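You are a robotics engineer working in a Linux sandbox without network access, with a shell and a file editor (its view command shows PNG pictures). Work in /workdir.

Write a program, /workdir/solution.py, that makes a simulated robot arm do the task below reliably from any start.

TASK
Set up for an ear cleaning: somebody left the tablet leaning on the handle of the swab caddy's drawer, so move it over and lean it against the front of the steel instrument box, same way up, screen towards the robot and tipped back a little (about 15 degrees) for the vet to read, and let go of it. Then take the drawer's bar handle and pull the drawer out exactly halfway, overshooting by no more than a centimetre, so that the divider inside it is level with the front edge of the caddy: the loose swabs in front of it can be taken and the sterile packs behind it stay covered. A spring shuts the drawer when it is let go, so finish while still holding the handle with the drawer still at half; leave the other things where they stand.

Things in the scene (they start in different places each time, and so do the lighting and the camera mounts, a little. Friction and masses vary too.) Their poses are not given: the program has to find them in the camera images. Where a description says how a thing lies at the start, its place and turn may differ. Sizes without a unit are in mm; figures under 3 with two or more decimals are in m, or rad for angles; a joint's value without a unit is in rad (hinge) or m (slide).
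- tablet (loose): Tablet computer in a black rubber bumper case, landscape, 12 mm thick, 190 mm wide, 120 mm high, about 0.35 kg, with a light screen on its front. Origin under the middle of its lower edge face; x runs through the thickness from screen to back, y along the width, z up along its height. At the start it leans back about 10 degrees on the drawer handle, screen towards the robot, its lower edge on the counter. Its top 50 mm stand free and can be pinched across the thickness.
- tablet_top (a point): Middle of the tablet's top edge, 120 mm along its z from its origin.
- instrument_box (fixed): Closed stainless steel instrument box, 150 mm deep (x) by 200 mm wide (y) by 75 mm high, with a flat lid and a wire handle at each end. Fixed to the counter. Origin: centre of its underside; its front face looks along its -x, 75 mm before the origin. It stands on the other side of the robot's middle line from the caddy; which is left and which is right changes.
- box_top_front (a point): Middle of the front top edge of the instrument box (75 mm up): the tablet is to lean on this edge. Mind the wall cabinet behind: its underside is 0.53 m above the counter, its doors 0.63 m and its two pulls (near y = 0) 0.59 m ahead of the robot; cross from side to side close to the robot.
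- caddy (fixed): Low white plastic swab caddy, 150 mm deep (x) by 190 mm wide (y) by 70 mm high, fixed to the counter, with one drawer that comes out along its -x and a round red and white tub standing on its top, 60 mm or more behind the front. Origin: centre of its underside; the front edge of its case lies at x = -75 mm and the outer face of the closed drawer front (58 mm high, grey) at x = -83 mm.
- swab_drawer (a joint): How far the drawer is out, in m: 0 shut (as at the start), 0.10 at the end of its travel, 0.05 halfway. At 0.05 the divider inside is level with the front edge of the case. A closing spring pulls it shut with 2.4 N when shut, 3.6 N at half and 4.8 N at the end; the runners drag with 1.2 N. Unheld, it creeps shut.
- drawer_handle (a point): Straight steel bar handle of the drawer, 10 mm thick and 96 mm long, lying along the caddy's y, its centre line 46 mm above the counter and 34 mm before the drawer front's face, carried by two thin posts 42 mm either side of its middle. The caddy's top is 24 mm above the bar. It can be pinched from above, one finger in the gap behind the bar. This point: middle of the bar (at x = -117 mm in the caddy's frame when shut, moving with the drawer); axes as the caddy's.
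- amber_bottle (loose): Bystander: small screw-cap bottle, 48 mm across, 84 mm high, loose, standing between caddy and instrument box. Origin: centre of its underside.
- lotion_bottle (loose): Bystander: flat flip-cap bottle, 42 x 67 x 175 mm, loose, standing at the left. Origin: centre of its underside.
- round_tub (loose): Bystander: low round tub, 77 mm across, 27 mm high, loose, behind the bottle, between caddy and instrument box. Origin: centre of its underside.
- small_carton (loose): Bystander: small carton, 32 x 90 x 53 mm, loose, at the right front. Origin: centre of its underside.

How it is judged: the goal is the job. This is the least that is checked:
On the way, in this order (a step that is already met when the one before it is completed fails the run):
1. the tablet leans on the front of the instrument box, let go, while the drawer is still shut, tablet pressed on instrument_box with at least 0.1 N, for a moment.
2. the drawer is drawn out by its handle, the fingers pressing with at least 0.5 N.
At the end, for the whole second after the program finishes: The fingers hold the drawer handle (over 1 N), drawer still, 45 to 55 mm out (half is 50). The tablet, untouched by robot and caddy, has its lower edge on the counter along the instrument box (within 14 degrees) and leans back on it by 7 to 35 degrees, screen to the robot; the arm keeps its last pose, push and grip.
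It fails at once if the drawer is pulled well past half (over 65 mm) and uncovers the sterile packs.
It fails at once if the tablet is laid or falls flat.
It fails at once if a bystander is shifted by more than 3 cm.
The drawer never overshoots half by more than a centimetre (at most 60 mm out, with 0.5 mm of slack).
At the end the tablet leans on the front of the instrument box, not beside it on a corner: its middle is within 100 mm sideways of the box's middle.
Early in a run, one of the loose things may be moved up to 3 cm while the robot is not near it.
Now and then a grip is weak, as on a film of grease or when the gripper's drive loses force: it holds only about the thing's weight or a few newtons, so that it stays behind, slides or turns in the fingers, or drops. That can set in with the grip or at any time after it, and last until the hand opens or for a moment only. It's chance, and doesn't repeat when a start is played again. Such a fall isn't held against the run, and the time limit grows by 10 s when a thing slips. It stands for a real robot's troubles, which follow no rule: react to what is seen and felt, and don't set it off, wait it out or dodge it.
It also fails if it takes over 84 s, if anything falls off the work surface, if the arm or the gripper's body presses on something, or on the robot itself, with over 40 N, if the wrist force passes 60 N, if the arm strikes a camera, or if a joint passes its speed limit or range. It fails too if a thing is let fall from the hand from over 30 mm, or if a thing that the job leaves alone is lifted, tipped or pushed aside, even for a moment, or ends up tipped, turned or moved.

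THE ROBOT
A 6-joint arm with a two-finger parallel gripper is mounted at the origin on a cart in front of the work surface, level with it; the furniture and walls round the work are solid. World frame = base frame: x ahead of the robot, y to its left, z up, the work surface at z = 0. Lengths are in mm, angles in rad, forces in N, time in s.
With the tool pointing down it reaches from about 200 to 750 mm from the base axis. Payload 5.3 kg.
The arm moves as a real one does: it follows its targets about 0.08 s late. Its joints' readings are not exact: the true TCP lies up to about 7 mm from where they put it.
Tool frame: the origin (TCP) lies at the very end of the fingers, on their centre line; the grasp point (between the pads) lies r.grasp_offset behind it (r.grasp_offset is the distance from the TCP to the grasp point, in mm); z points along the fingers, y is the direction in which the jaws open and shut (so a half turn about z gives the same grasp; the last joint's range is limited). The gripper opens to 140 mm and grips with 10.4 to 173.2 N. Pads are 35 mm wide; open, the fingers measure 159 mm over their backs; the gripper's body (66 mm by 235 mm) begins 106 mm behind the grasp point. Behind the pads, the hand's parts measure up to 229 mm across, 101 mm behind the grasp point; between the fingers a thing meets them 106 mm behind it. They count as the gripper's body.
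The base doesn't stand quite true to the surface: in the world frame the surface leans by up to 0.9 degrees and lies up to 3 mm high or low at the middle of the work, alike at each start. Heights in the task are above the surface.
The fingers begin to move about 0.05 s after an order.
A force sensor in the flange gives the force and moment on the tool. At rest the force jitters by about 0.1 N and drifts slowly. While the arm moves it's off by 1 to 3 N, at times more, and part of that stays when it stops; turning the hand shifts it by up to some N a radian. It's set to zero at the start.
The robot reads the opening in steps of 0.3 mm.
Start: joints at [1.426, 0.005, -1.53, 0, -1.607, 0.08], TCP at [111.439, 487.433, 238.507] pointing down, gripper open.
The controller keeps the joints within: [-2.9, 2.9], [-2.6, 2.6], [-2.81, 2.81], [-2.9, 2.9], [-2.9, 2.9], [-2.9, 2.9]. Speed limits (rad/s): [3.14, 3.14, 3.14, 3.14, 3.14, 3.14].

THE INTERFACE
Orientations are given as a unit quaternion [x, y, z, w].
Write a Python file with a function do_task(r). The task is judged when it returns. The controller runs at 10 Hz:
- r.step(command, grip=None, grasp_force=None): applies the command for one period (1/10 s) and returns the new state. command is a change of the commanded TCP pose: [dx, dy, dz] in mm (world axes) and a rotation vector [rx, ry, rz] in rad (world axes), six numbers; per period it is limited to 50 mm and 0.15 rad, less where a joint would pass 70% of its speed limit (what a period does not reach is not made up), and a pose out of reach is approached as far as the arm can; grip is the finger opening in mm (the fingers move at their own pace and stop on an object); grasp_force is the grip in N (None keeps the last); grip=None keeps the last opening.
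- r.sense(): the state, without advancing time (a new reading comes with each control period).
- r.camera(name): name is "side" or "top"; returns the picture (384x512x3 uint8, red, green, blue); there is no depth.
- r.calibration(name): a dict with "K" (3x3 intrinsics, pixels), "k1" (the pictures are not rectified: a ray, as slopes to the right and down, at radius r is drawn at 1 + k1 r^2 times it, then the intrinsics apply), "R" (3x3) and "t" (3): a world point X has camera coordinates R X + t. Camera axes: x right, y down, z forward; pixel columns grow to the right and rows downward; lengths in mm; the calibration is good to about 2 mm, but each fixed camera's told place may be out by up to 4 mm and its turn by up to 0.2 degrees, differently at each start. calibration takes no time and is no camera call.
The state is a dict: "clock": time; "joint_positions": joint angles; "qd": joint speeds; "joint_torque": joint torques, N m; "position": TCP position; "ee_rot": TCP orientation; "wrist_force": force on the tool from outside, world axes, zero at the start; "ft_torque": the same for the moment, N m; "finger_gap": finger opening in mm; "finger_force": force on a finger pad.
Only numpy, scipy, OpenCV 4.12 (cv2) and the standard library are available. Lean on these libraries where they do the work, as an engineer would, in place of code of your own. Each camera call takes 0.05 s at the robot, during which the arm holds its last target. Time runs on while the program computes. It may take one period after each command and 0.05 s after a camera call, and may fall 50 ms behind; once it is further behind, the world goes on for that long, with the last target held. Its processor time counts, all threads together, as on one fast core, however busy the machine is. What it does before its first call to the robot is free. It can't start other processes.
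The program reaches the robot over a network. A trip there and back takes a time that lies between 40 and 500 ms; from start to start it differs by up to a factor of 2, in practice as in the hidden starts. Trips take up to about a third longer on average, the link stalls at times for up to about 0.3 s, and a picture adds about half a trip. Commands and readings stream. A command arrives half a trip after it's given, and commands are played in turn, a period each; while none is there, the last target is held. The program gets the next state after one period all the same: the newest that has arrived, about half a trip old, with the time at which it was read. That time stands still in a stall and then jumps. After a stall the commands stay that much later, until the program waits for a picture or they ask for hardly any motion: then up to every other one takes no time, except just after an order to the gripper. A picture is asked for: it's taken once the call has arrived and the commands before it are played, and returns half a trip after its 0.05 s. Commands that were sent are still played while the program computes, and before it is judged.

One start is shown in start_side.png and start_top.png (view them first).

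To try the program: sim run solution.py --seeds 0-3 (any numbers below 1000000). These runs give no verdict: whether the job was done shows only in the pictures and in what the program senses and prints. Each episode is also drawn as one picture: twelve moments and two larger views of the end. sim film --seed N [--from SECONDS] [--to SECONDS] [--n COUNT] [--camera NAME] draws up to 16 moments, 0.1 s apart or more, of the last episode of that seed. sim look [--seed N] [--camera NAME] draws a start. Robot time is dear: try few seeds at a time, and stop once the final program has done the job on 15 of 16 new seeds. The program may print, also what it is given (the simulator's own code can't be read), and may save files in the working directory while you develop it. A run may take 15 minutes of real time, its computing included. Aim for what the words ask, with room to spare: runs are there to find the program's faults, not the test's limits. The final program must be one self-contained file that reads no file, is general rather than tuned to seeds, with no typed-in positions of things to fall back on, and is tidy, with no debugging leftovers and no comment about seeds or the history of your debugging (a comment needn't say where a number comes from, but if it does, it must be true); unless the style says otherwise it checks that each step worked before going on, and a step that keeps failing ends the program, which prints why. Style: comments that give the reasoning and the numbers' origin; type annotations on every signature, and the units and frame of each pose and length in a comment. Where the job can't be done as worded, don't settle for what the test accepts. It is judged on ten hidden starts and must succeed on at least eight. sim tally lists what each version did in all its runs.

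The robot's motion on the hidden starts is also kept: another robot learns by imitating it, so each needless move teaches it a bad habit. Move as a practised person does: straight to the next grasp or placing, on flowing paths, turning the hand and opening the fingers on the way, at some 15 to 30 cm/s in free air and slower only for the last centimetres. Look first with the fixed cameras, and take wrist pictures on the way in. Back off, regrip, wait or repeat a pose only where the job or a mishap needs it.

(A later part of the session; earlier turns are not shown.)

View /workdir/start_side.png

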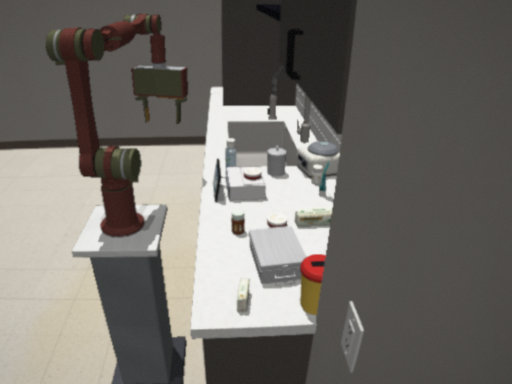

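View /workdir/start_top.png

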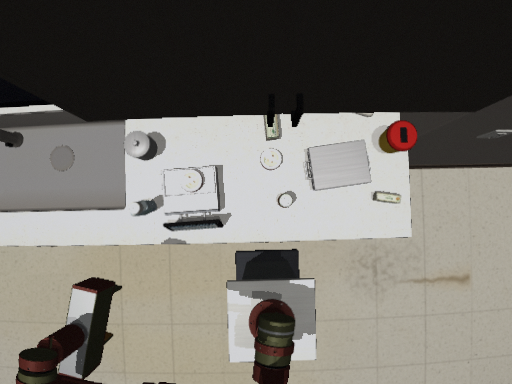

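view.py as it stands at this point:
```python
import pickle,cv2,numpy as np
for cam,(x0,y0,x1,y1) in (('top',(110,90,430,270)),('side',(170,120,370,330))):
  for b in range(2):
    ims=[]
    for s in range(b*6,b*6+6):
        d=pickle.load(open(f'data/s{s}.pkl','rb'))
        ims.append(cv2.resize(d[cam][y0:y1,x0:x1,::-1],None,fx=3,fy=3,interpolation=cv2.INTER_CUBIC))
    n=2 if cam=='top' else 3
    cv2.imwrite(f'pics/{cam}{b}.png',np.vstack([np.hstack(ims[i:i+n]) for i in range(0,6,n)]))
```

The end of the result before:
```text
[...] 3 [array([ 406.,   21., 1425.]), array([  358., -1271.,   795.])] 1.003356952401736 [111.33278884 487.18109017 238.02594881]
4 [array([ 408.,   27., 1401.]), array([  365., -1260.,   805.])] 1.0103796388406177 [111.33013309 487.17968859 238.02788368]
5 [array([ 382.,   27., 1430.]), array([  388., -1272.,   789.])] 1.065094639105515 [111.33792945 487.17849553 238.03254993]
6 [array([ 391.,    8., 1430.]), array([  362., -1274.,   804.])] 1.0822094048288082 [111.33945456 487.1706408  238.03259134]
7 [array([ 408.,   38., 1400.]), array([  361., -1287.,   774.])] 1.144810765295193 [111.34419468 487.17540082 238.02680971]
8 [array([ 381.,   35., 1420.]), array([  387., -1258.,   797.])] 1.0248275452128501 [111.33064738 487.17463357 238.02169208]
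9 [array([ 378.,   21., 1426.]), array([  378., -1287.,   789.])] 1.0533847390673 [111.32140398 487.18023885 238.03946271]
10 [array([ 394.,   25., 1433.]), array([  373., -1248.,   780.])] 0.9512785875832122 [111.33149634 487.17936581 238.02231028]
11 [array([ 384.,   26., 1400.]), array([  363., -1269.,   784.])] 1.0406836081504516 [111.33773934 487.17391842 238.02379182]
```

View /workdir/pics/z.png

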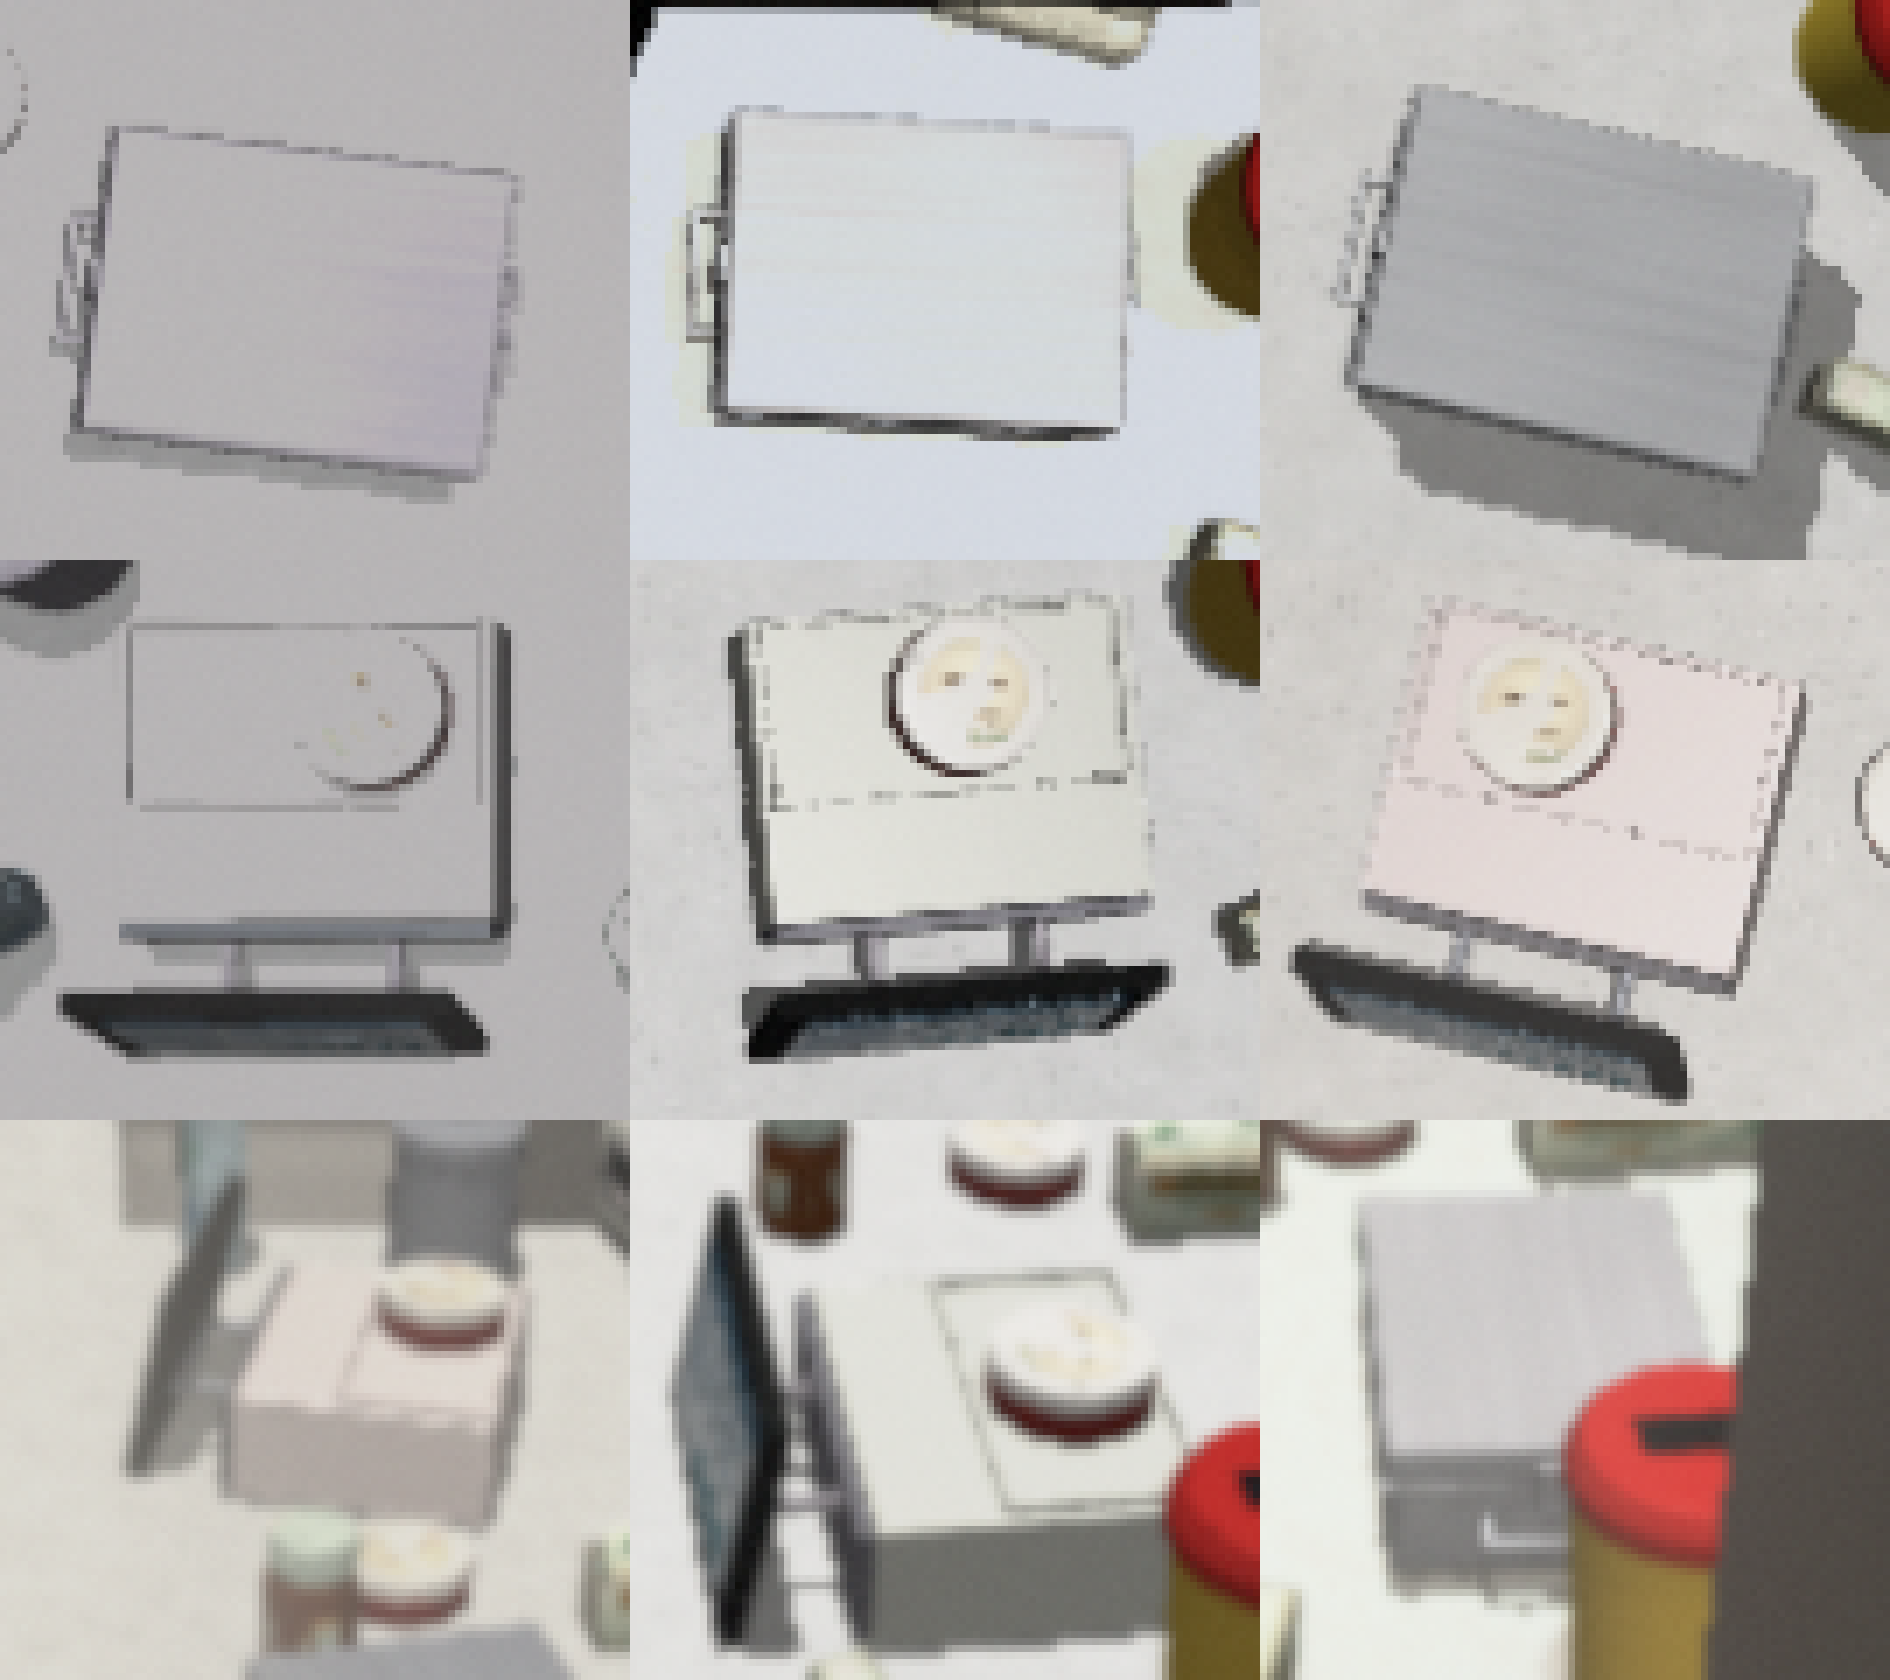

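```bash
cd /workdir; cat > per.py <<'E'
from __future__ import annotations
import numpy as np, cv2, itertools
from scipy.optimize import minimize
from scipy.spatial.transform import Rotation
def rot(yaw,lean=0.,roll=0.):
    cy,sy,cl,sl,cr,sr=np.cos(yaw),np.sin(yaw),np.cos(lean),np.sin(lean),np.cos(roll),np.sin(roll)
    return np.array([[cy,-sy,0],[sy,cy,0],[0,0,1]])@np.array([[cl,0,sl],[0,1,0],[-sl,0,cl]])@np.array([[1,0,0],[0,cr,-sr],[0,sr,cr]])
class View:
    def __init__(s,img,cal):
        s.img=img; s.K,s.k1,s.R,s.t=cal['K'],cal['k1'],cal['R'],cal['t']
        s.eye=-s.R.T@s.t; s.shift=np.zeros(2)
        s.grey=cv2.cvtColor(img.astype(np.float32),cv2.COLOR_RGB2GRAY)
        s.grads={}
    def grad(s,b):
        if b not in s.grads:
            g=cv2.GaussianBlur(s.grey,(0,0),b)
            s.grads[b]=np.dstack([cv2.Scharr(g,-1,1,0),cv2.Scharr(g,-1,0,1)])/32
        return s.grads[b]
    def px(s,X):
        c=X@s.R.T+s.t; q=c[...,:2]/c[...,2:]
        q=q*(1+s.k1*(q*q).sum(-1,keepdims=True))
        return q*np.diag(s.K)[:2]+s.K[:2,2]+s.shift
    def world(s,uv,z):
        q=cv2.undistortPoints((np.asarray(uv,float)-s.shift).reshape(-1,1,2),s.K,np.array([s.k1,0,0,0]))[:,0]
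        d=np.c_[q,np.ones(len(q))]@s.R
        return s.eye+d*((z-s.eye[2])/d[:,2:])
    def plan(s,z,res,x=(200,640),y=(-520,520),img=None):
        xs,ys=np.arange(*x,res),np.arange(*y,res)
        X=np.stack(np.broadcast_arrays(xs[:,None],ys[None],z),-1).astype(float)
        return cv2.remap(s.grey if img is None else img,s.px(X).astype(np.float32),None,cv2.INTER_LINEAR),xs,ys
def cuboid_edges(lo,hi,eye):
    """yield a,b,kind, inward"""
    lo,hi=np.array(lo,float),np.array(hi,float); out=[]
    for ax in range(3):
        u,v=[i for i in range(3) if i!=ax]
        for su,sv in itertools.product((0,1),(0,1)):
            a=lo.copy(); a[u]=(lo,hi)[su][u]; a[v]=(lo,hi)[sv][v]; b=a.copy(); b[ax]=hi[ax]
            seen=int((eye[u]-a[u])*(2*su-1)>0)+int((eye[v]-a[v])*(2*sv-1)>0)
            if seen: out.append((a,b,seen))
    return out
def samples(view,p,R,edges,step=6.):
    """edges: a,b,bright-side point, w+, w-"""
    P,N,W=[],[],[]
    for a,b,ref,wp,wn in edges:
        a,b,ref=[np.array(k,float) for k in (a,b,ref)]
        ua,ub,ur=view.px(np.array([a,b,ref])@R.T+p)
        L=np.linalg.norm(ub-ua)
        if L<3: continue
        n=np.array([ub[1]-ua[1],ua[0]-ub[0]])/L
        if n@(ur-ua)<0:n=-n
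        k=int(L/1.5); t=(np.arange(k)+1)/(k+1)
        P.append(a+t[:,None]*(b-a)); N.append(np.tile(n,(k,1))); W.append(np.tile([wp,wn],(k,1)))
    return np.vstack(P),np.vstack(N),np.vstack(W)
def strength(view,S,p,R,blur,sat):
    P,N,W=S
    uv=view.px(P@R.T+p)
    G=view.grad(blur); i=np.clip(np.floor(uv).astype(int),0,[510,382]); f=np.clip(uv-i,0,1)
    g=cv2.remap(G,uv[None].astype(np.float32),None,cv2.INTER_CUBIC)[0]
    d=(g*N).sum(1); a=np.sqrt(np.abs(d)+sat)-np.sqrt(sat)
    return a*np.where(d>0,W[:,0],W[:,1])
def tablet_edges(eye):
    c=(0,0,60)
    return [(a,b,c,-0.3,1) for a,b,k in cuboid_edges((-6,-95,0),(6,95,120),eye) if k==1]
def box_edges(eye):
    E=[]
    for a,b,k in cuboid_edges((-75,-100,0),(75,100,75),eye):
        if a[2]==75: E.append((a,b,(0,0,75),1,0.6 if k==1 else 0.))
        elif b[2]==75: E.append((a,b,(0,0,37),0.,.7) if k==1 else (a,b,(0,0,37),.5,.5))
    return E
def caddy_edges(eye):
    E=[]
    for a,b,k in cuboid_edges((-75,-95,0),(75,95,70),eye):
        if a[2]==70: E.append((a,b,(0,0,70),1,0.) if k==2 or a[0]==b[0]==-75 else (a,b,(0,0,70),.3,.3))
        elif b[2]==70 and a[0]>0: E.append((a,b,(0,0,37),0.,.5) if k==1 else (a,b,(0,0,37),.3,.3))
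    return E
def fit(views,edges,pose,x0,steps,blurs=(1.5,0.7),prior=None):
    x=np.array(x0,float); steps=np.array(steps,float); x0=x.copy()
    for blur in blurs:
        p,R=pose(x); S=[samples(v,p,R,edges(R.T@(v.eye-p))) for v in views]
        def cost(u):
            p,R=pose(x+u*steps)
            return -sum(strength(v,s,p,R,blur,1.).sum() for v,s in zip(views,S))+(0 if prior is None else prior(x+u*steps))
        n=len(x)
        r=minimize(cost,np.zeros(n),method='Nelder-Mead',options=dict(initial_simplex=np.vstack([np.zeros(n),np.eye(n)*blur]),xatol=.05,fatol=.3))
        x=x+r.x*steps
    return x,-r.fun/sum(s[2].max(1).sum() for s in S)
def flat(x): return np.array([x[0],x[1],0.]),rot(x[2])
def leaning(x): return np.array([x[0],x[1],6*np.sin(x[3])]),rot(x[2],x[3])
def seed_tablet(top):
    im,xs,ys=top.plan(60,3.,(222,520),(-480,480))
    m=(im<0.5*np.median(im)).astype(np.uint8)
    m=cv2.morphologyEx(m,cv2.MORPH_OPEN,np.ones((3,3)))
    out=[]
    for c in cv2.findContours(m,cv2.RETR_EXTERNAL,cv2.CHAIN_APPROX_NONE)[0]:
        out.append(cv2.minAreaRect(c))
    return out
def bar_search(top,yaws,z,kernel,xr,yr,res,feat):
    pass
def find_tablet(top):
    im,xs,ys=top.plan(60,4.,(190,520),(-520,520))
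    dark=np.clip(1.6-2.5*im/np.median(im),0,1).astype(np.float32)
    g=np.arange(-28,29)*4.; X,Y=np.meshgrid(g,g,indexing='ij'); best=(-9,)
    for yaw in np.radians(np.arange(-50,51,5)):
        u,v=X*np.cos(yaw)+Y*np.sin(yaw),-X*np.sin(yaw)+Y*np.cos(yaw)
        core=(abs(u)<10)&(abs(v)<95); fl=(abs(abs(u)-34)<8)&(abs(v)<85)
        sc=cv2.filter2D(dark,-1,(core/core.sum()-fl/fl.sum()).astype(np.float32))
        i,j=np.unravel_index(sc.argmax(),sc.shape)
        if sc[i,j]>best[0]: best=(sc[i,j],xs[i],ys[j],yaw)
    s,x,y,yaw=best
    return np.array([x-10*np.cos(yaw),y-10*np.sin(yaw),yaw,np.radians(10)]),s
def find_box(top,side_sign):
    im,xs,ys=top.plan(75,3.,(230,660),(-10,500) if side_sign>0 else (-500,10))
    im=cv2.GaussianBlur(im,(0,0),.8); gx,gy=cv2.Scharr(im,-1,0,1)/32,cv2.Scharr(im,-1,1,0)/32
    g=np.arange(-42,43)*3.; X,Y=np.meshgrid(g,g,indexing='ij'); best=(-9,)
    for yaw in np.radians(np.arange(-30,31,2.5)):
        c,s=np.cos(yaw),np.sin(yaw)
        u,v=X*c+Y*s,-X*s+Y*c; du,dv=abs(gx*c+gy*s),abs(-gx*s+gy*c)
        ku=np.clip(1-abs(abs(u)-75)/4,0,1)*(abs(v)<100); kv=np.clip(1-abs(abs(v)-100)/4,0,1)*(abs(u)<75)
        sc=(cv2.filter2D(np.clip(du-dv,0,4),-1,ku,borderType=cv2.BORDER_CONSTANT)+cv2.filter2D(np.clip(dv-du,0,4),-1,kv,borderType=cv2.BORDER_CONSTANT))/(ku.sum()+kv.sum())
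        i,j=np.unravel_index(sc.argmax(),sc.shape)
        if sc[i,j]>best[0]: best=(sc[i,j],xs[i],ys[j],yaw)
    return np.array(best[1:]),best[0]
def draw(v,items,box,f=5):
    x0,y0,x1,y1=box
    im=cv2.resize(v.img[y0:y1,x0:x1,::-1],None,fx=f,fy=f,interpolation=cv2.INTER_CUBIC)
    for edges,(p,R) in items:
        for a,b,*_ in edges(R.T@(v.eye-p)):
            u=(v.px(np.array([a,b],float)@R.T+p)-[x0,y0]+.5)*f-.5
            cv2.line(im,*[tuple(int(k*16) for k in q) for q in u],(0,0,255),1,cv2.LINE_AA,4)
    return im
E
cat > t1.py <<'E'
from per import *
import pickle,time
cv2.setNumThreads(1)
np.set_printoptions(precision=1,suppress=True,linewidth=200)
A=[];B=[]
D=lambda x:np.r_[x[:2],np.degrees(x[2:])]
for s in range(12):
    d=pickle.load(open(f'data/s{s}.pkl','rb')); top,side=[View(d[c],d[c+'_cal']) for c in('top','side')]
    t0=time.time()
    t,st=find_tablet(top); t1=time.time(); b,sb=find_box(top,-t[1]); t2=time.time()
    T=[fit(v,tablet_edges,leaning,t,(3,3,.03,.03),(2.5,1.5,.7)) for v in([top],[top,side])]
    T.append(fit([side],tablet_edges,leaning,T[1][0],(3,3,.03,.03)))
    Bx=[fit(v,box_edges,flat,b,(3,3,.03)) for v in([top],[top,side],[side])]
    t=T[0][0]; n=np.array([np.cos(t[2]),np.sin(t[2])]); l=np.array([-n[1],n[0]])
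    C=max([fit([top,side],caddy_edges,flat,np.r_[t[:2]+n*136+l*k,t[2]],(3,3,.03)) for k in(-20,0,20)],key=lambda a:a[1])
    C2=fit([top],caddy_edges,flat,C[0],(3,3,.03),(.7,))
    print(s,round(st,2),round(sb,2),'%.2f %.2f %.2f'%(t1-t0,t2-t1,time.time()-t2))
    print('  T',*[f'{D(x)} {q:.1f}' for x,q in T]); print('  B',*[f'{D(x)} {q:.1f}' for x,q in Bx]); print('  C',D(C[0]),D(C2[0]),round(C[1],1),np.array([(C2[0][:2]-t[:2])@n,(C2[0][:2]-t[:2])@l]))
    it=[(tablet_edges,leaning(T[1][0])),(box_edges,flat(Bx[1][0])),(caddy_edges,flat(C[0]))]
    A.append(draw(top,it,(130,105,410,255),3));B.append(draw(side,it,(200,145,330,295),3))
for k in range(2):
    cv2.imwrite(f'pics/f{k}.png',np.vstack([np.hstack([A[i],B[i],B[i+1],A[i+1]]) for i in range(k*6,k*6+6,2)]))
E
python3 t1.py
```

View /workdir/pics/f0.png

View /workdir/pics/f1.png

```text
0 0.86 3.33 0.30 0.71 0.27
  T [362.2 300.5 -24.3   9.4] 5.5 [359.6 298.4 -23.7  10.2] 5.3 [354.2 298.1 -22.4  12.4] 5.7
  B [516.  -98.7   7.8] 2.2 [513.  -99.3   6.2] 2.2 [506.2 -99.7   7. ] 3.3
  C [480.5 236.9 -24.4] [482.8 236.2 -24.3] 4.2 [136.3  -9. ]
1 0.87 3.67 0.20 0.54 0.24
  T [ 416.6 -264.1   34.8    9.8] 5.8 [ 420.1 -270.9   34.4    9.8] 5.3 [ 421.4 -276.2   33.6    7.9] 5.9
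  B [487.2 212.2  -3. ] 2.6 [487.5 211.9  -3.1] 2.3 [489.1 190.6  -5.1] 2.8
  C [ 524.  -180.4   34.9] [ 523.8 -180.5   35. ] 4.1 [135.8   7.6]
2 0.88 3.66 0.20 0.58 0.24
  T [417.9 233.4 -18.5   9.6] 5.9 [417.3 233.4 -18.5   9.8] 5.5 [414.8 241.2 -17.7  11.3] 5.3
  B [ 560.7 -174.   -15.4] 2.5 [ 560.2 -174.2  -14.9] 2.5 [ 555.  -173.2  -13.8] 3.0
  C [549.  194.9 -18.3] [549.7 194.9 -18.4] 4.1 [137.2   5.1]
3 0.9 3.64 0.20 0.54 0.24
  T [ 417.6 -272.7    3.6   11.1] 6.2 [ 418.7 -273.5    3.5    9.7] 5.6 [ 420.2 -277.2    3.3    8.1] 5.5
  B [555.7 266.9 -11.8] 2.7 [555.7 266.4 -11.8] 2.6 [554.3 251.1 -10.1] 3.1
  C [ 554.6 -273.8    4.3] [ 554.8 -272.6    4.4] 4.0 [137.   -8.5]
4 0.86 3.14 0.20 0.53 0.24
  T [454.  220.  -11.8   9.6] 7.0 [454.5 220.4 -11.4   9.7] 6.0 [455.  212.9 -11.1   9.9] 4.9
  B [ 581.  -175.4  -11.4] 3.2 [ 581.3 -175.9  -11. ] 2.9 [ 577.1 -177.9   -7.9] 2.5
  C [584.5 176.2 -11.6] [584.1 176.4 -11.8] 3.9 [136.3 -16.1]
5 0.92 3.58 0.19 0.54 0.23
  T [ 387.2 -199.3    8.9    9.6] 6.2 [ 387.  -199.1    8.5    9. ] 5.8 [ 387.2 -202.2    8.2    7.9] 5.9
  B [549.3 251.5 -15.7] 2.9 [548.8 251.7 -15.6] 3.1 [543.4 251.6 -13.6] 3.8
  C [ 524.1 -196.3    8.6] [ 525.1 -195.6    8.9] 4.3 [136.7 -17.7]
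6 0.85 3.49 0.19 0.53 0.22
  T [374.8 303.9   1.4   9.7] 5.8 [375.9 303.9   1.4   9.5] 5.4 [380.1 294.7   0.5   8.3] 5.6
  B [ 478.9 -188.    -5.6] 2.6 [ 478.2 -187.7   -6.1] 2.5 [ 476.7 -185.6   -6.7] 2.6
  C [512.  295.4   2. ] [511.5 295.8   2. ] 3.8 [136.5 -11.4]
7 0.75 3.57 0.19 0.53 0.23
  T [ 397.2 -190.4  -35.2    9.3] 6.5 [ 395.  -191.2  -34.7   10.1] 5.8 [ 390.3 -194.6  -33.7   11.9] 5.8
  B [513.2 221.   11.1] 2.6 [512.7 220.7  11.1] 2.5 [506.  228.2   8.6] 2.8
  C [ 504.2 -271.8  -35.3] [ 506.5 -270.7  -35.2] 3.8 [135.6  -2.6]
8 0.89 2.41 0.19 0.51 0.25
  T [364.6 321.5  -3.2  10. ] 6.2 [367.  321.8  -3.5   9.2] 5.2 [369.4 318.1  -2.7   9.3] 5.1
  B [ 369.5 -391.    -0.4] 2.0 [ 371.  -390.9   -0.6] 1.1 [ 376.1 -417.2    0.3] 0.7
  C [501.1 301.3  -3.4] [500.5 301.8  -3.5] 3.8 [136.8 -12.2]
9 0.89 3.6 0.19 0.53 0.24
  T [ 422.9 -275.5   19.5    9.9] 6.2 [ 412.4 -275.    19.4   14.2] 4.9 [ 414.5 -280.2   18.6    9.7] 4.8
  B [563.6 174.4  14.3] 3.2 [563.  174.2  14.3] 2.7 [551.1 168.   11.6] 3.4
  C [ 557.9 -249.7   19.8] [ 559.5 -249.3   19.8] 3.3 [137.5 -20.8]
10 0.79 3.53 0.19 0.52 0.24
  T [441.3 249.9 -15.2  11. ] 5.8 [440.6 249.4 -15.2  10.8] 4.9 [438.  252.9 -14.5  10.6] 4.0
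  B [ 559.4 -233.2   11.7] 2.8 [ 558.6 -233.    11.6] 2.2 [ 554.4 -230.8   11.2] 2.0
  C [569.8 202.9 -15.2] [570.3 202.8 -15. ] 3.4 [136.8 -11.7]
11 0.83 3.64 0.19 0.52 0.25
  T [364.1 316.3 -17.4   9.4] 5.4 [364.7 317.2 -17.2   9.5] 4.9 [365.2 317.5 -16.2  11.4] 4.4
  B [ 510.1 -286.4  -13. ] 2.8 [ 511.2 -286.1  -12.6] 2.3 [ 514.9 -284.1  -12.6] 2.0
  C [499.5 291.2 -17.1] [498.7 291.3 -17.3] 3.8 [135.8  16.5]
```

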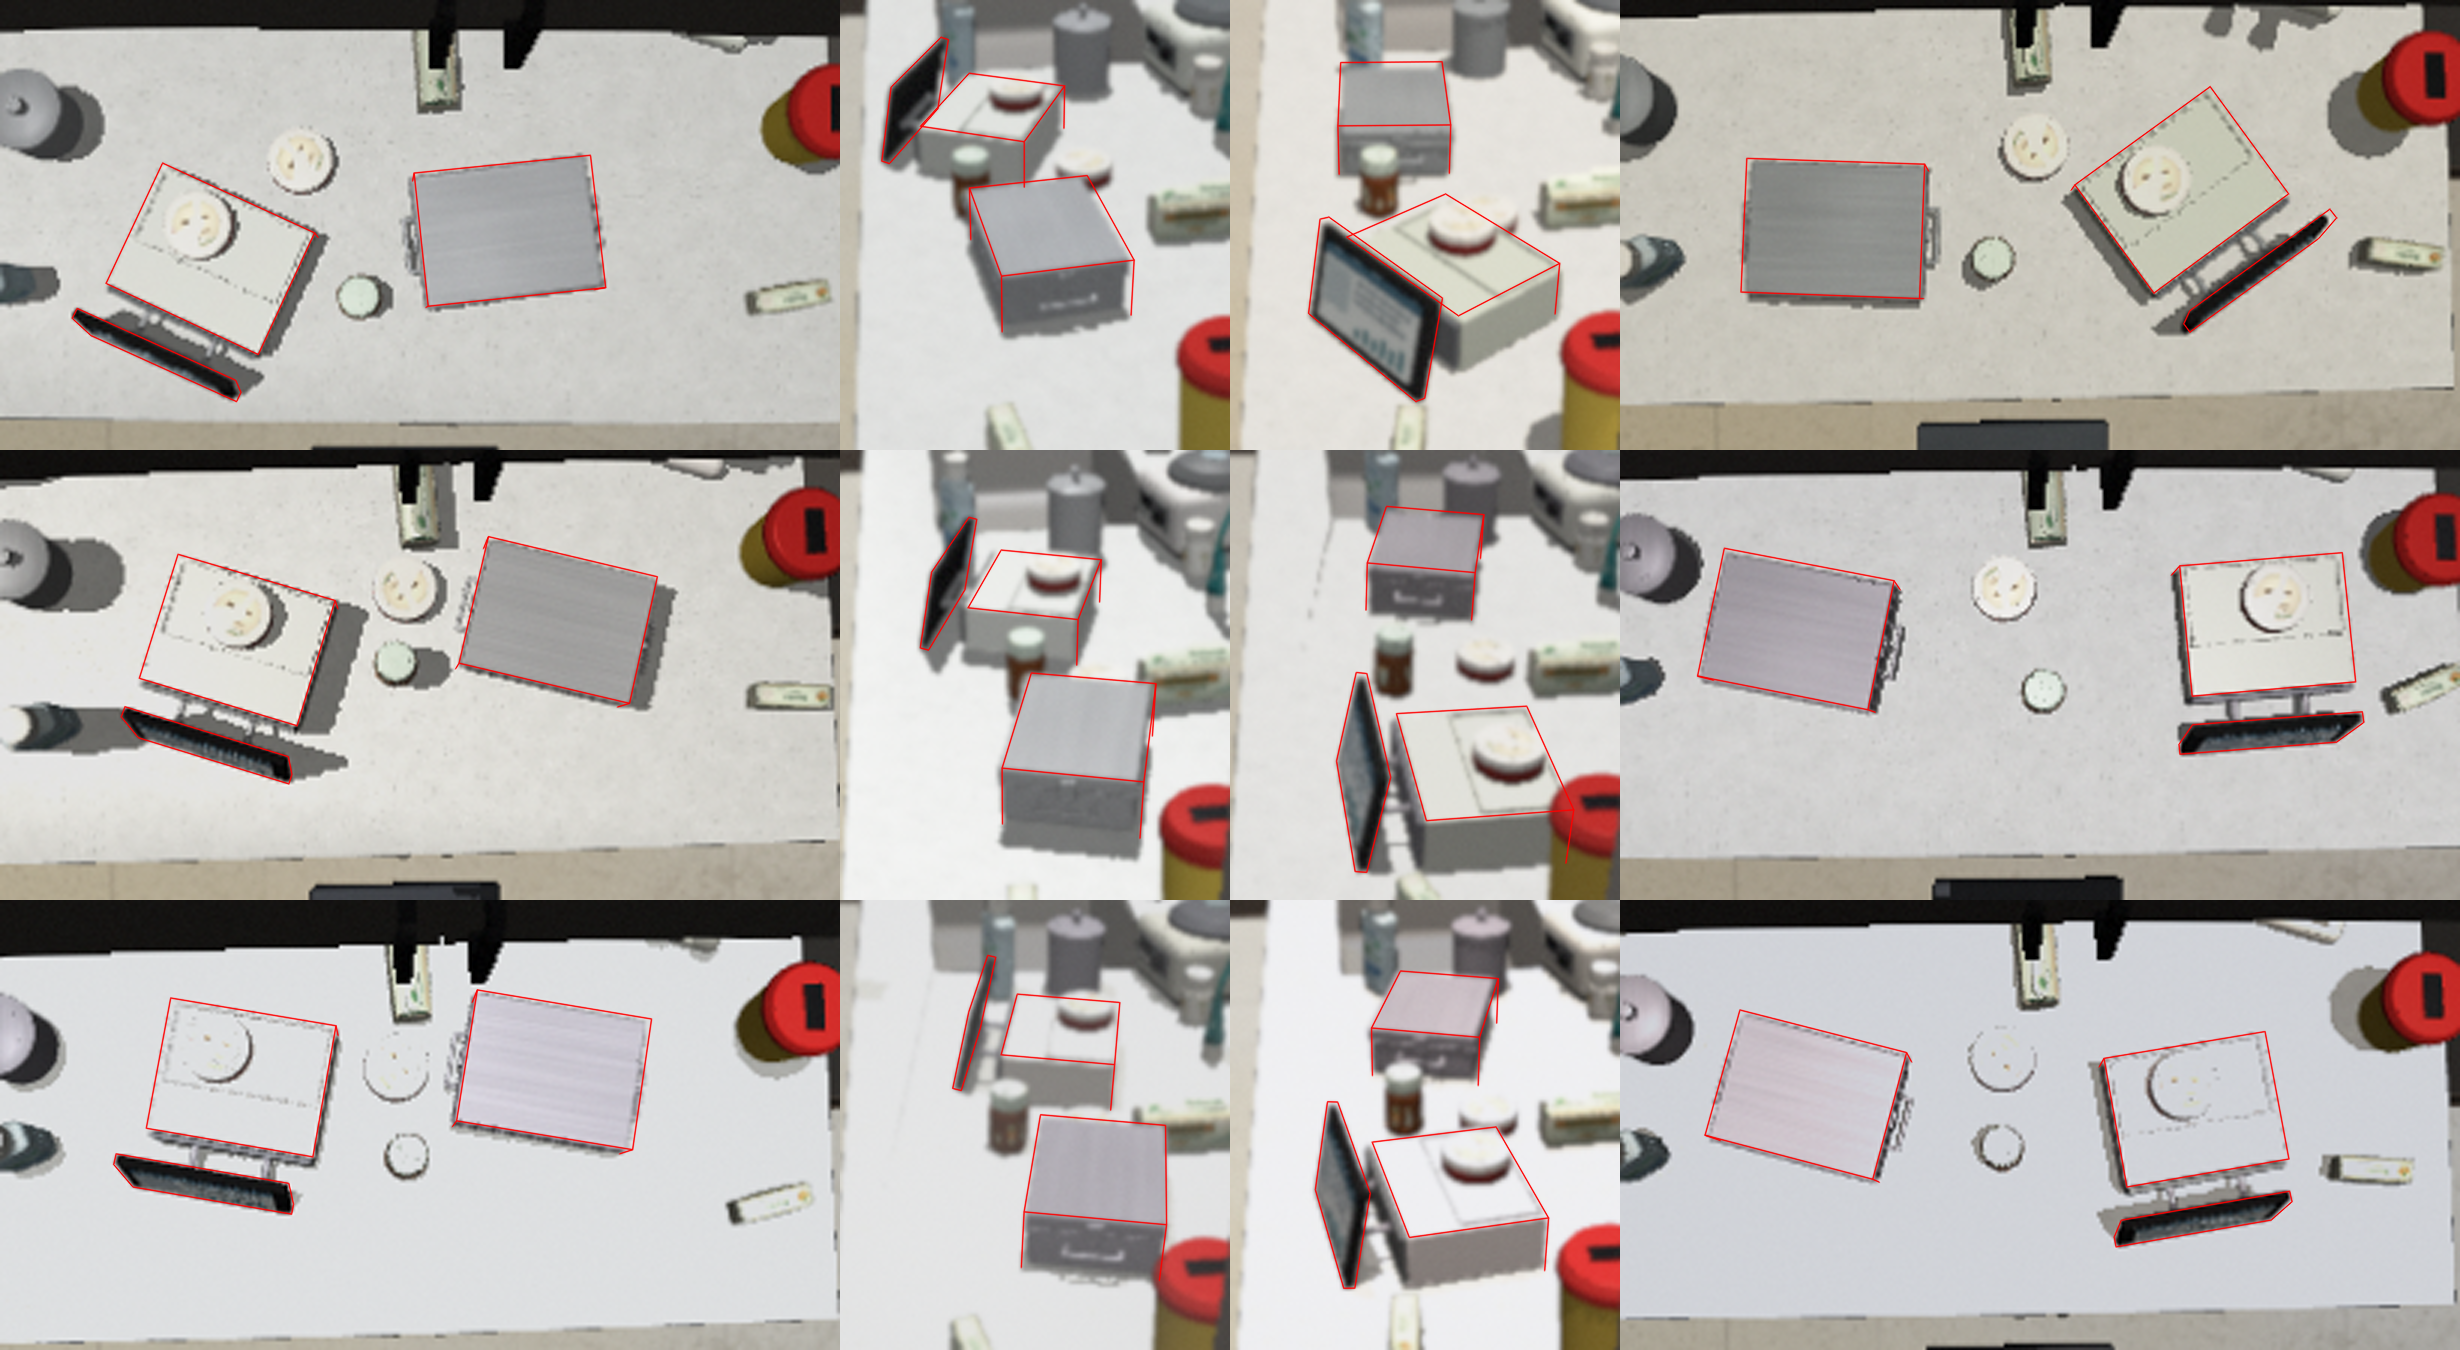

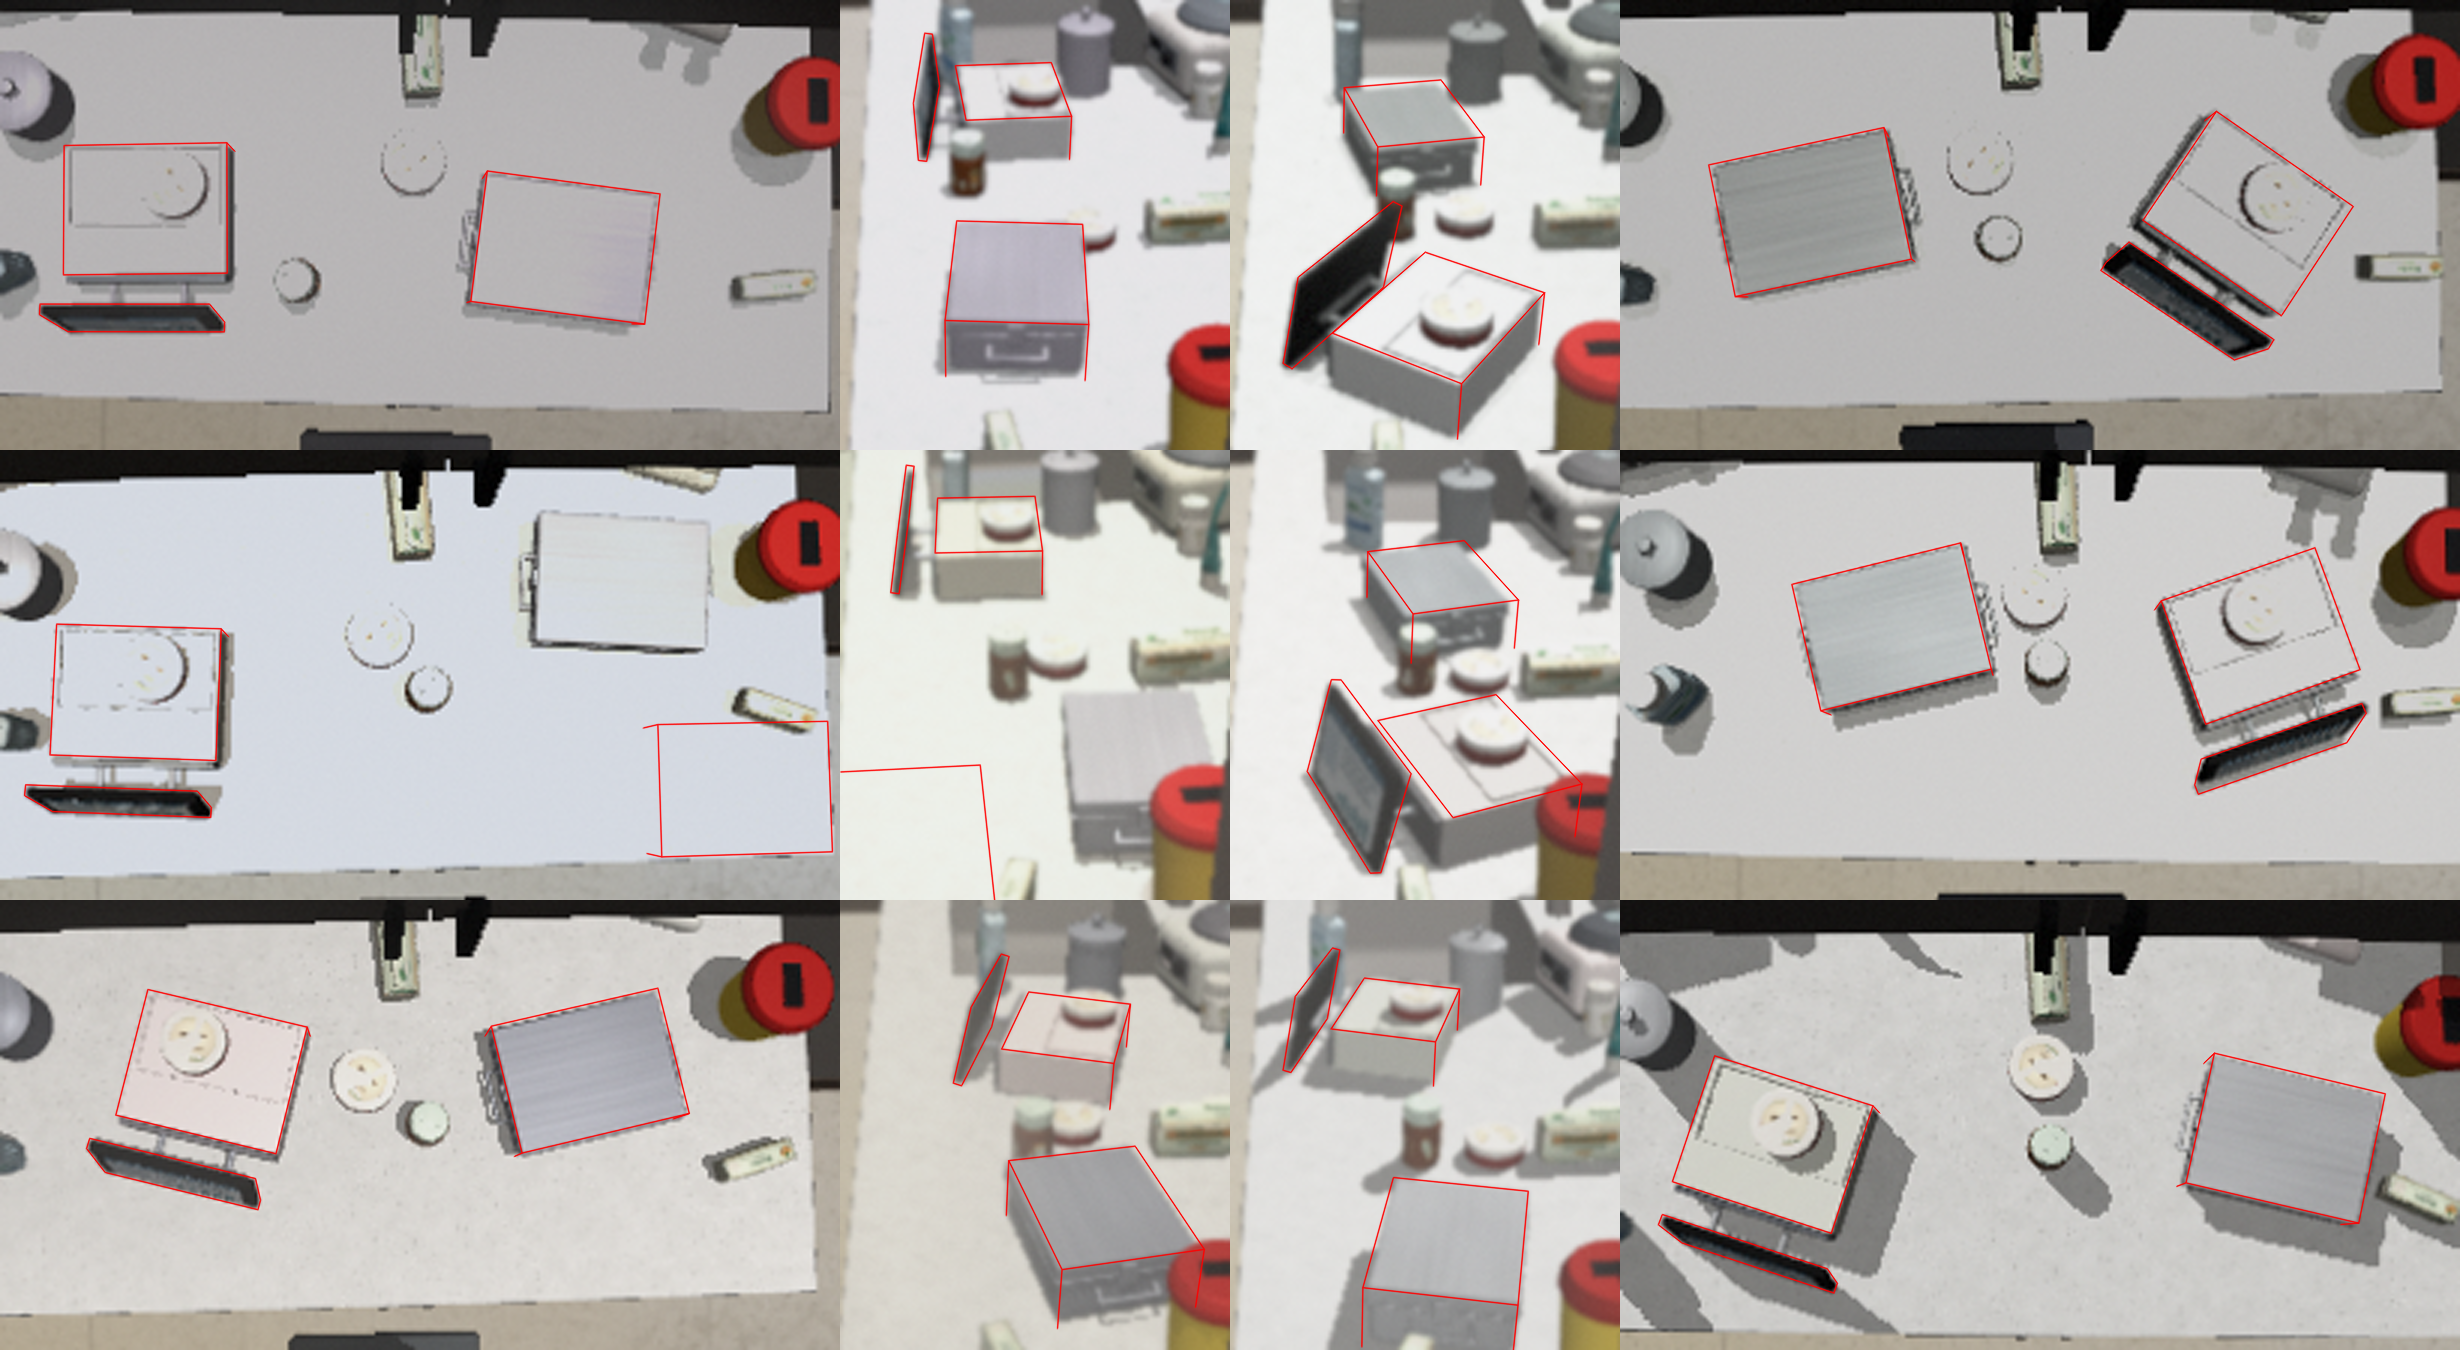

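```bash
cd /workdir; sed -i 's/(230,660)/(330,760)/' per.py; cat > exp_tail.py <<'E'
import pickle
class Arm:
    def __init__(s,r):
        s.r=r; s.st=r.sense(); s.log=[]; s.pics={}; s.tag=''
        R=Rotation.from_quat(s.st['ee_rot']).as_matrix()
        s.q=np.r_[s.st['position'],np.arctan2(R[1,1],R[0,1]),0.]; s.R=R; s.flip=0
    def Rof(s,q): return rot(q[3],q[4])@np.array([[0,1,0],[1,0,0],[0,0,-1.]])
    def step(s,q=None,grip=None,f=None):
        q=s.q if q is None else np.array(q,float); R=s.Rof(q)
        s.st=s.r.step(np.r_[q[:3]-s.q[:3],Rotation.from_matrix(R@s.R.T).as_rotvec()],grip,f); s.q=q; s.R=R
        s.log.append((s.tag,q,grip,s.st))
    def go(s,q,v=200,grip=None):
        q=np.array(q,float); q0=s.q; d=q-q0
        n=int(max(np.linalg.norm(d[:3])/v,abs(d[3:]).max()/.9)*15)+2
        for i in range(1,n+1):
            t=i/n; s.step(q0+d*(3*t*t-2*t**3),grip)
    def wait(s,n,grip=None,f=None):
        for i in range(n): s.step(None,grip,f)
    def pic(s,n):
        s.wait(3); s.pics[n]=dict(top=s.r.camera('top'),side=s.r.camera('side'),s=s.r.sense(),q=s.q)
def do_task(r):
    a=Arm(r); cal={c:r.calibration(c) for c in('top','side')}
    a.pic('start'); top=View(a.pics['start']['top'],cal['top'])
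    try:
        t,_=find_tablet(top); b,_=find_box(top,-t[1])
        t=fit([top],tablet_edges,leaning,t,(3,3,.03,.03),(2.5,1.5,.7))[0]; b=fit([top],box_edges,flat,b,(3,3,.03))[0]
        n=np.array([np.cos(t[2]),np.sin(t[2])]); l=np.array([-n[1],n[0]])
        c=max([fit([top],caddy_edges,flat,np.r_[t[:2]+n*136+l*k,t[2]],(3,3,.03)) for k in(-20,0,20)],key=lambda a:a[1])[0]
        print(t,b,c); L=np.radians(10)
        def tcp(p,yaw,lean,h=90): return np.r_[np.array(p)+rot(yaw,lean)[:,2]*h,yaw,lean]
        p=np.r_[t[:2],1]
        a.tag='hover';a.go(tcp(p,t[2],L,160),grip=50); a.pic('hover')
        a.tag='down';a.go(tcp(p,t[2],L),100); a.pic('down')
        a.tag='close';a.wait(15,0,30); 
        a.tag='lift';p1=p+np.r_[-15*n,20]; a.go(tcp(p1,t[2],L),100); a.pic('lift')
        a.tag='carry';a.go(tcp([335,t[1]*.8,21],0,0)); a.go(tcp([335,b[1]*.8,21],0,0)); a.pic('cross')
        nb=np.array([np.cos(b[2]),np.sin(b[2])]); e=b[:2]-nb*(75+26)
        a.go(tcp(np.r_[e-10*nb,15],b[2],L)); a.pic('pre'); a.go(tcp(np.r_[e,10],b[2],L)); a.wait(8)
        a.tag='touch';f0=a.st['wrist_force']
        for i in range(40):
            a.step(a.q-[0,0,.7,0,0])
            if a.st['wrist_force'][2]-f0[2]>4:break
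        a.wait(8); a.pic('touch')
        a.tag='open';a.wait(12,45); a.pic('open')
        a.tag='away';a.go(tcp(np.r_[e,1],b[2],L,160)); a.pic('away')
        nc=np.array([np.cos(c[2]),np.sin(c[2])]); h=c[:2]-117*nc
        a.go([370,0,170,0,0],grip=30); a.go(np.r_[h,100,c[2],0]);a.pic('hhover')
        a.tag='hdown';a.go(np.r_[h,36,c[2],0],60);a.pic('hdown')
        a.tag='hclose';a.wait(15,0,10.4)
        a.tag='push';f0=a.st['wrist_force']
        for i in range(25):
            a.step(a.q+np.r_[.5*nc,0,0,0])
            if (f0-a.st['wrist_force'])[:2]@nc>12:break
        a.wait(8)
        a.tag='pull';a.go(np.r_[h-45*nc,36,c[2],0],30);a.wait(10);a.pic('end')
    finally:
        pickle.dump((a.log,a.pics,cal,t,b,c),open('/workdir/data/exp%d.pkl'%round(t[0]),'wb'))
E
cat per.py exp_tail.py > exp.py; sim run exp.py --seeds 0; ls data pics
```

```text
seed 0: ran (43.58 s, 0.8 s of it while the program computed)
  peaks (forces smoothed over 0.04 s; joint_speed as a share of its limit): {'wrist_N': 40.1, 'joint_speed': 0.26}
  printed:
    [ 3.62199739e+02  3.00211320e+02 -4.24469284e-01  1.62995016e-01] [ 5.16028902e+02 -9.87405378e+01  1.36760368e-01] [ 4.82757681e+02  2.36271963e+02 -4.26169936e-01]
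seed 0 drawn, picture: /workdir/pics/film_13_0.png
1 run
data:
exp362.pkl
s0.pkl
s1.pkl
s10.pkl
s11.pkl
s2.pkl
s3.pkl
s4.pkl
s5.pkl
s6.pkl
s7.pkl
s8.pkl
s9.pkl

pics:
f0.png
f1.png
film_13_0.png
look_1.png
side0.png
side1.png
top0.png
top1.png
z.png
```

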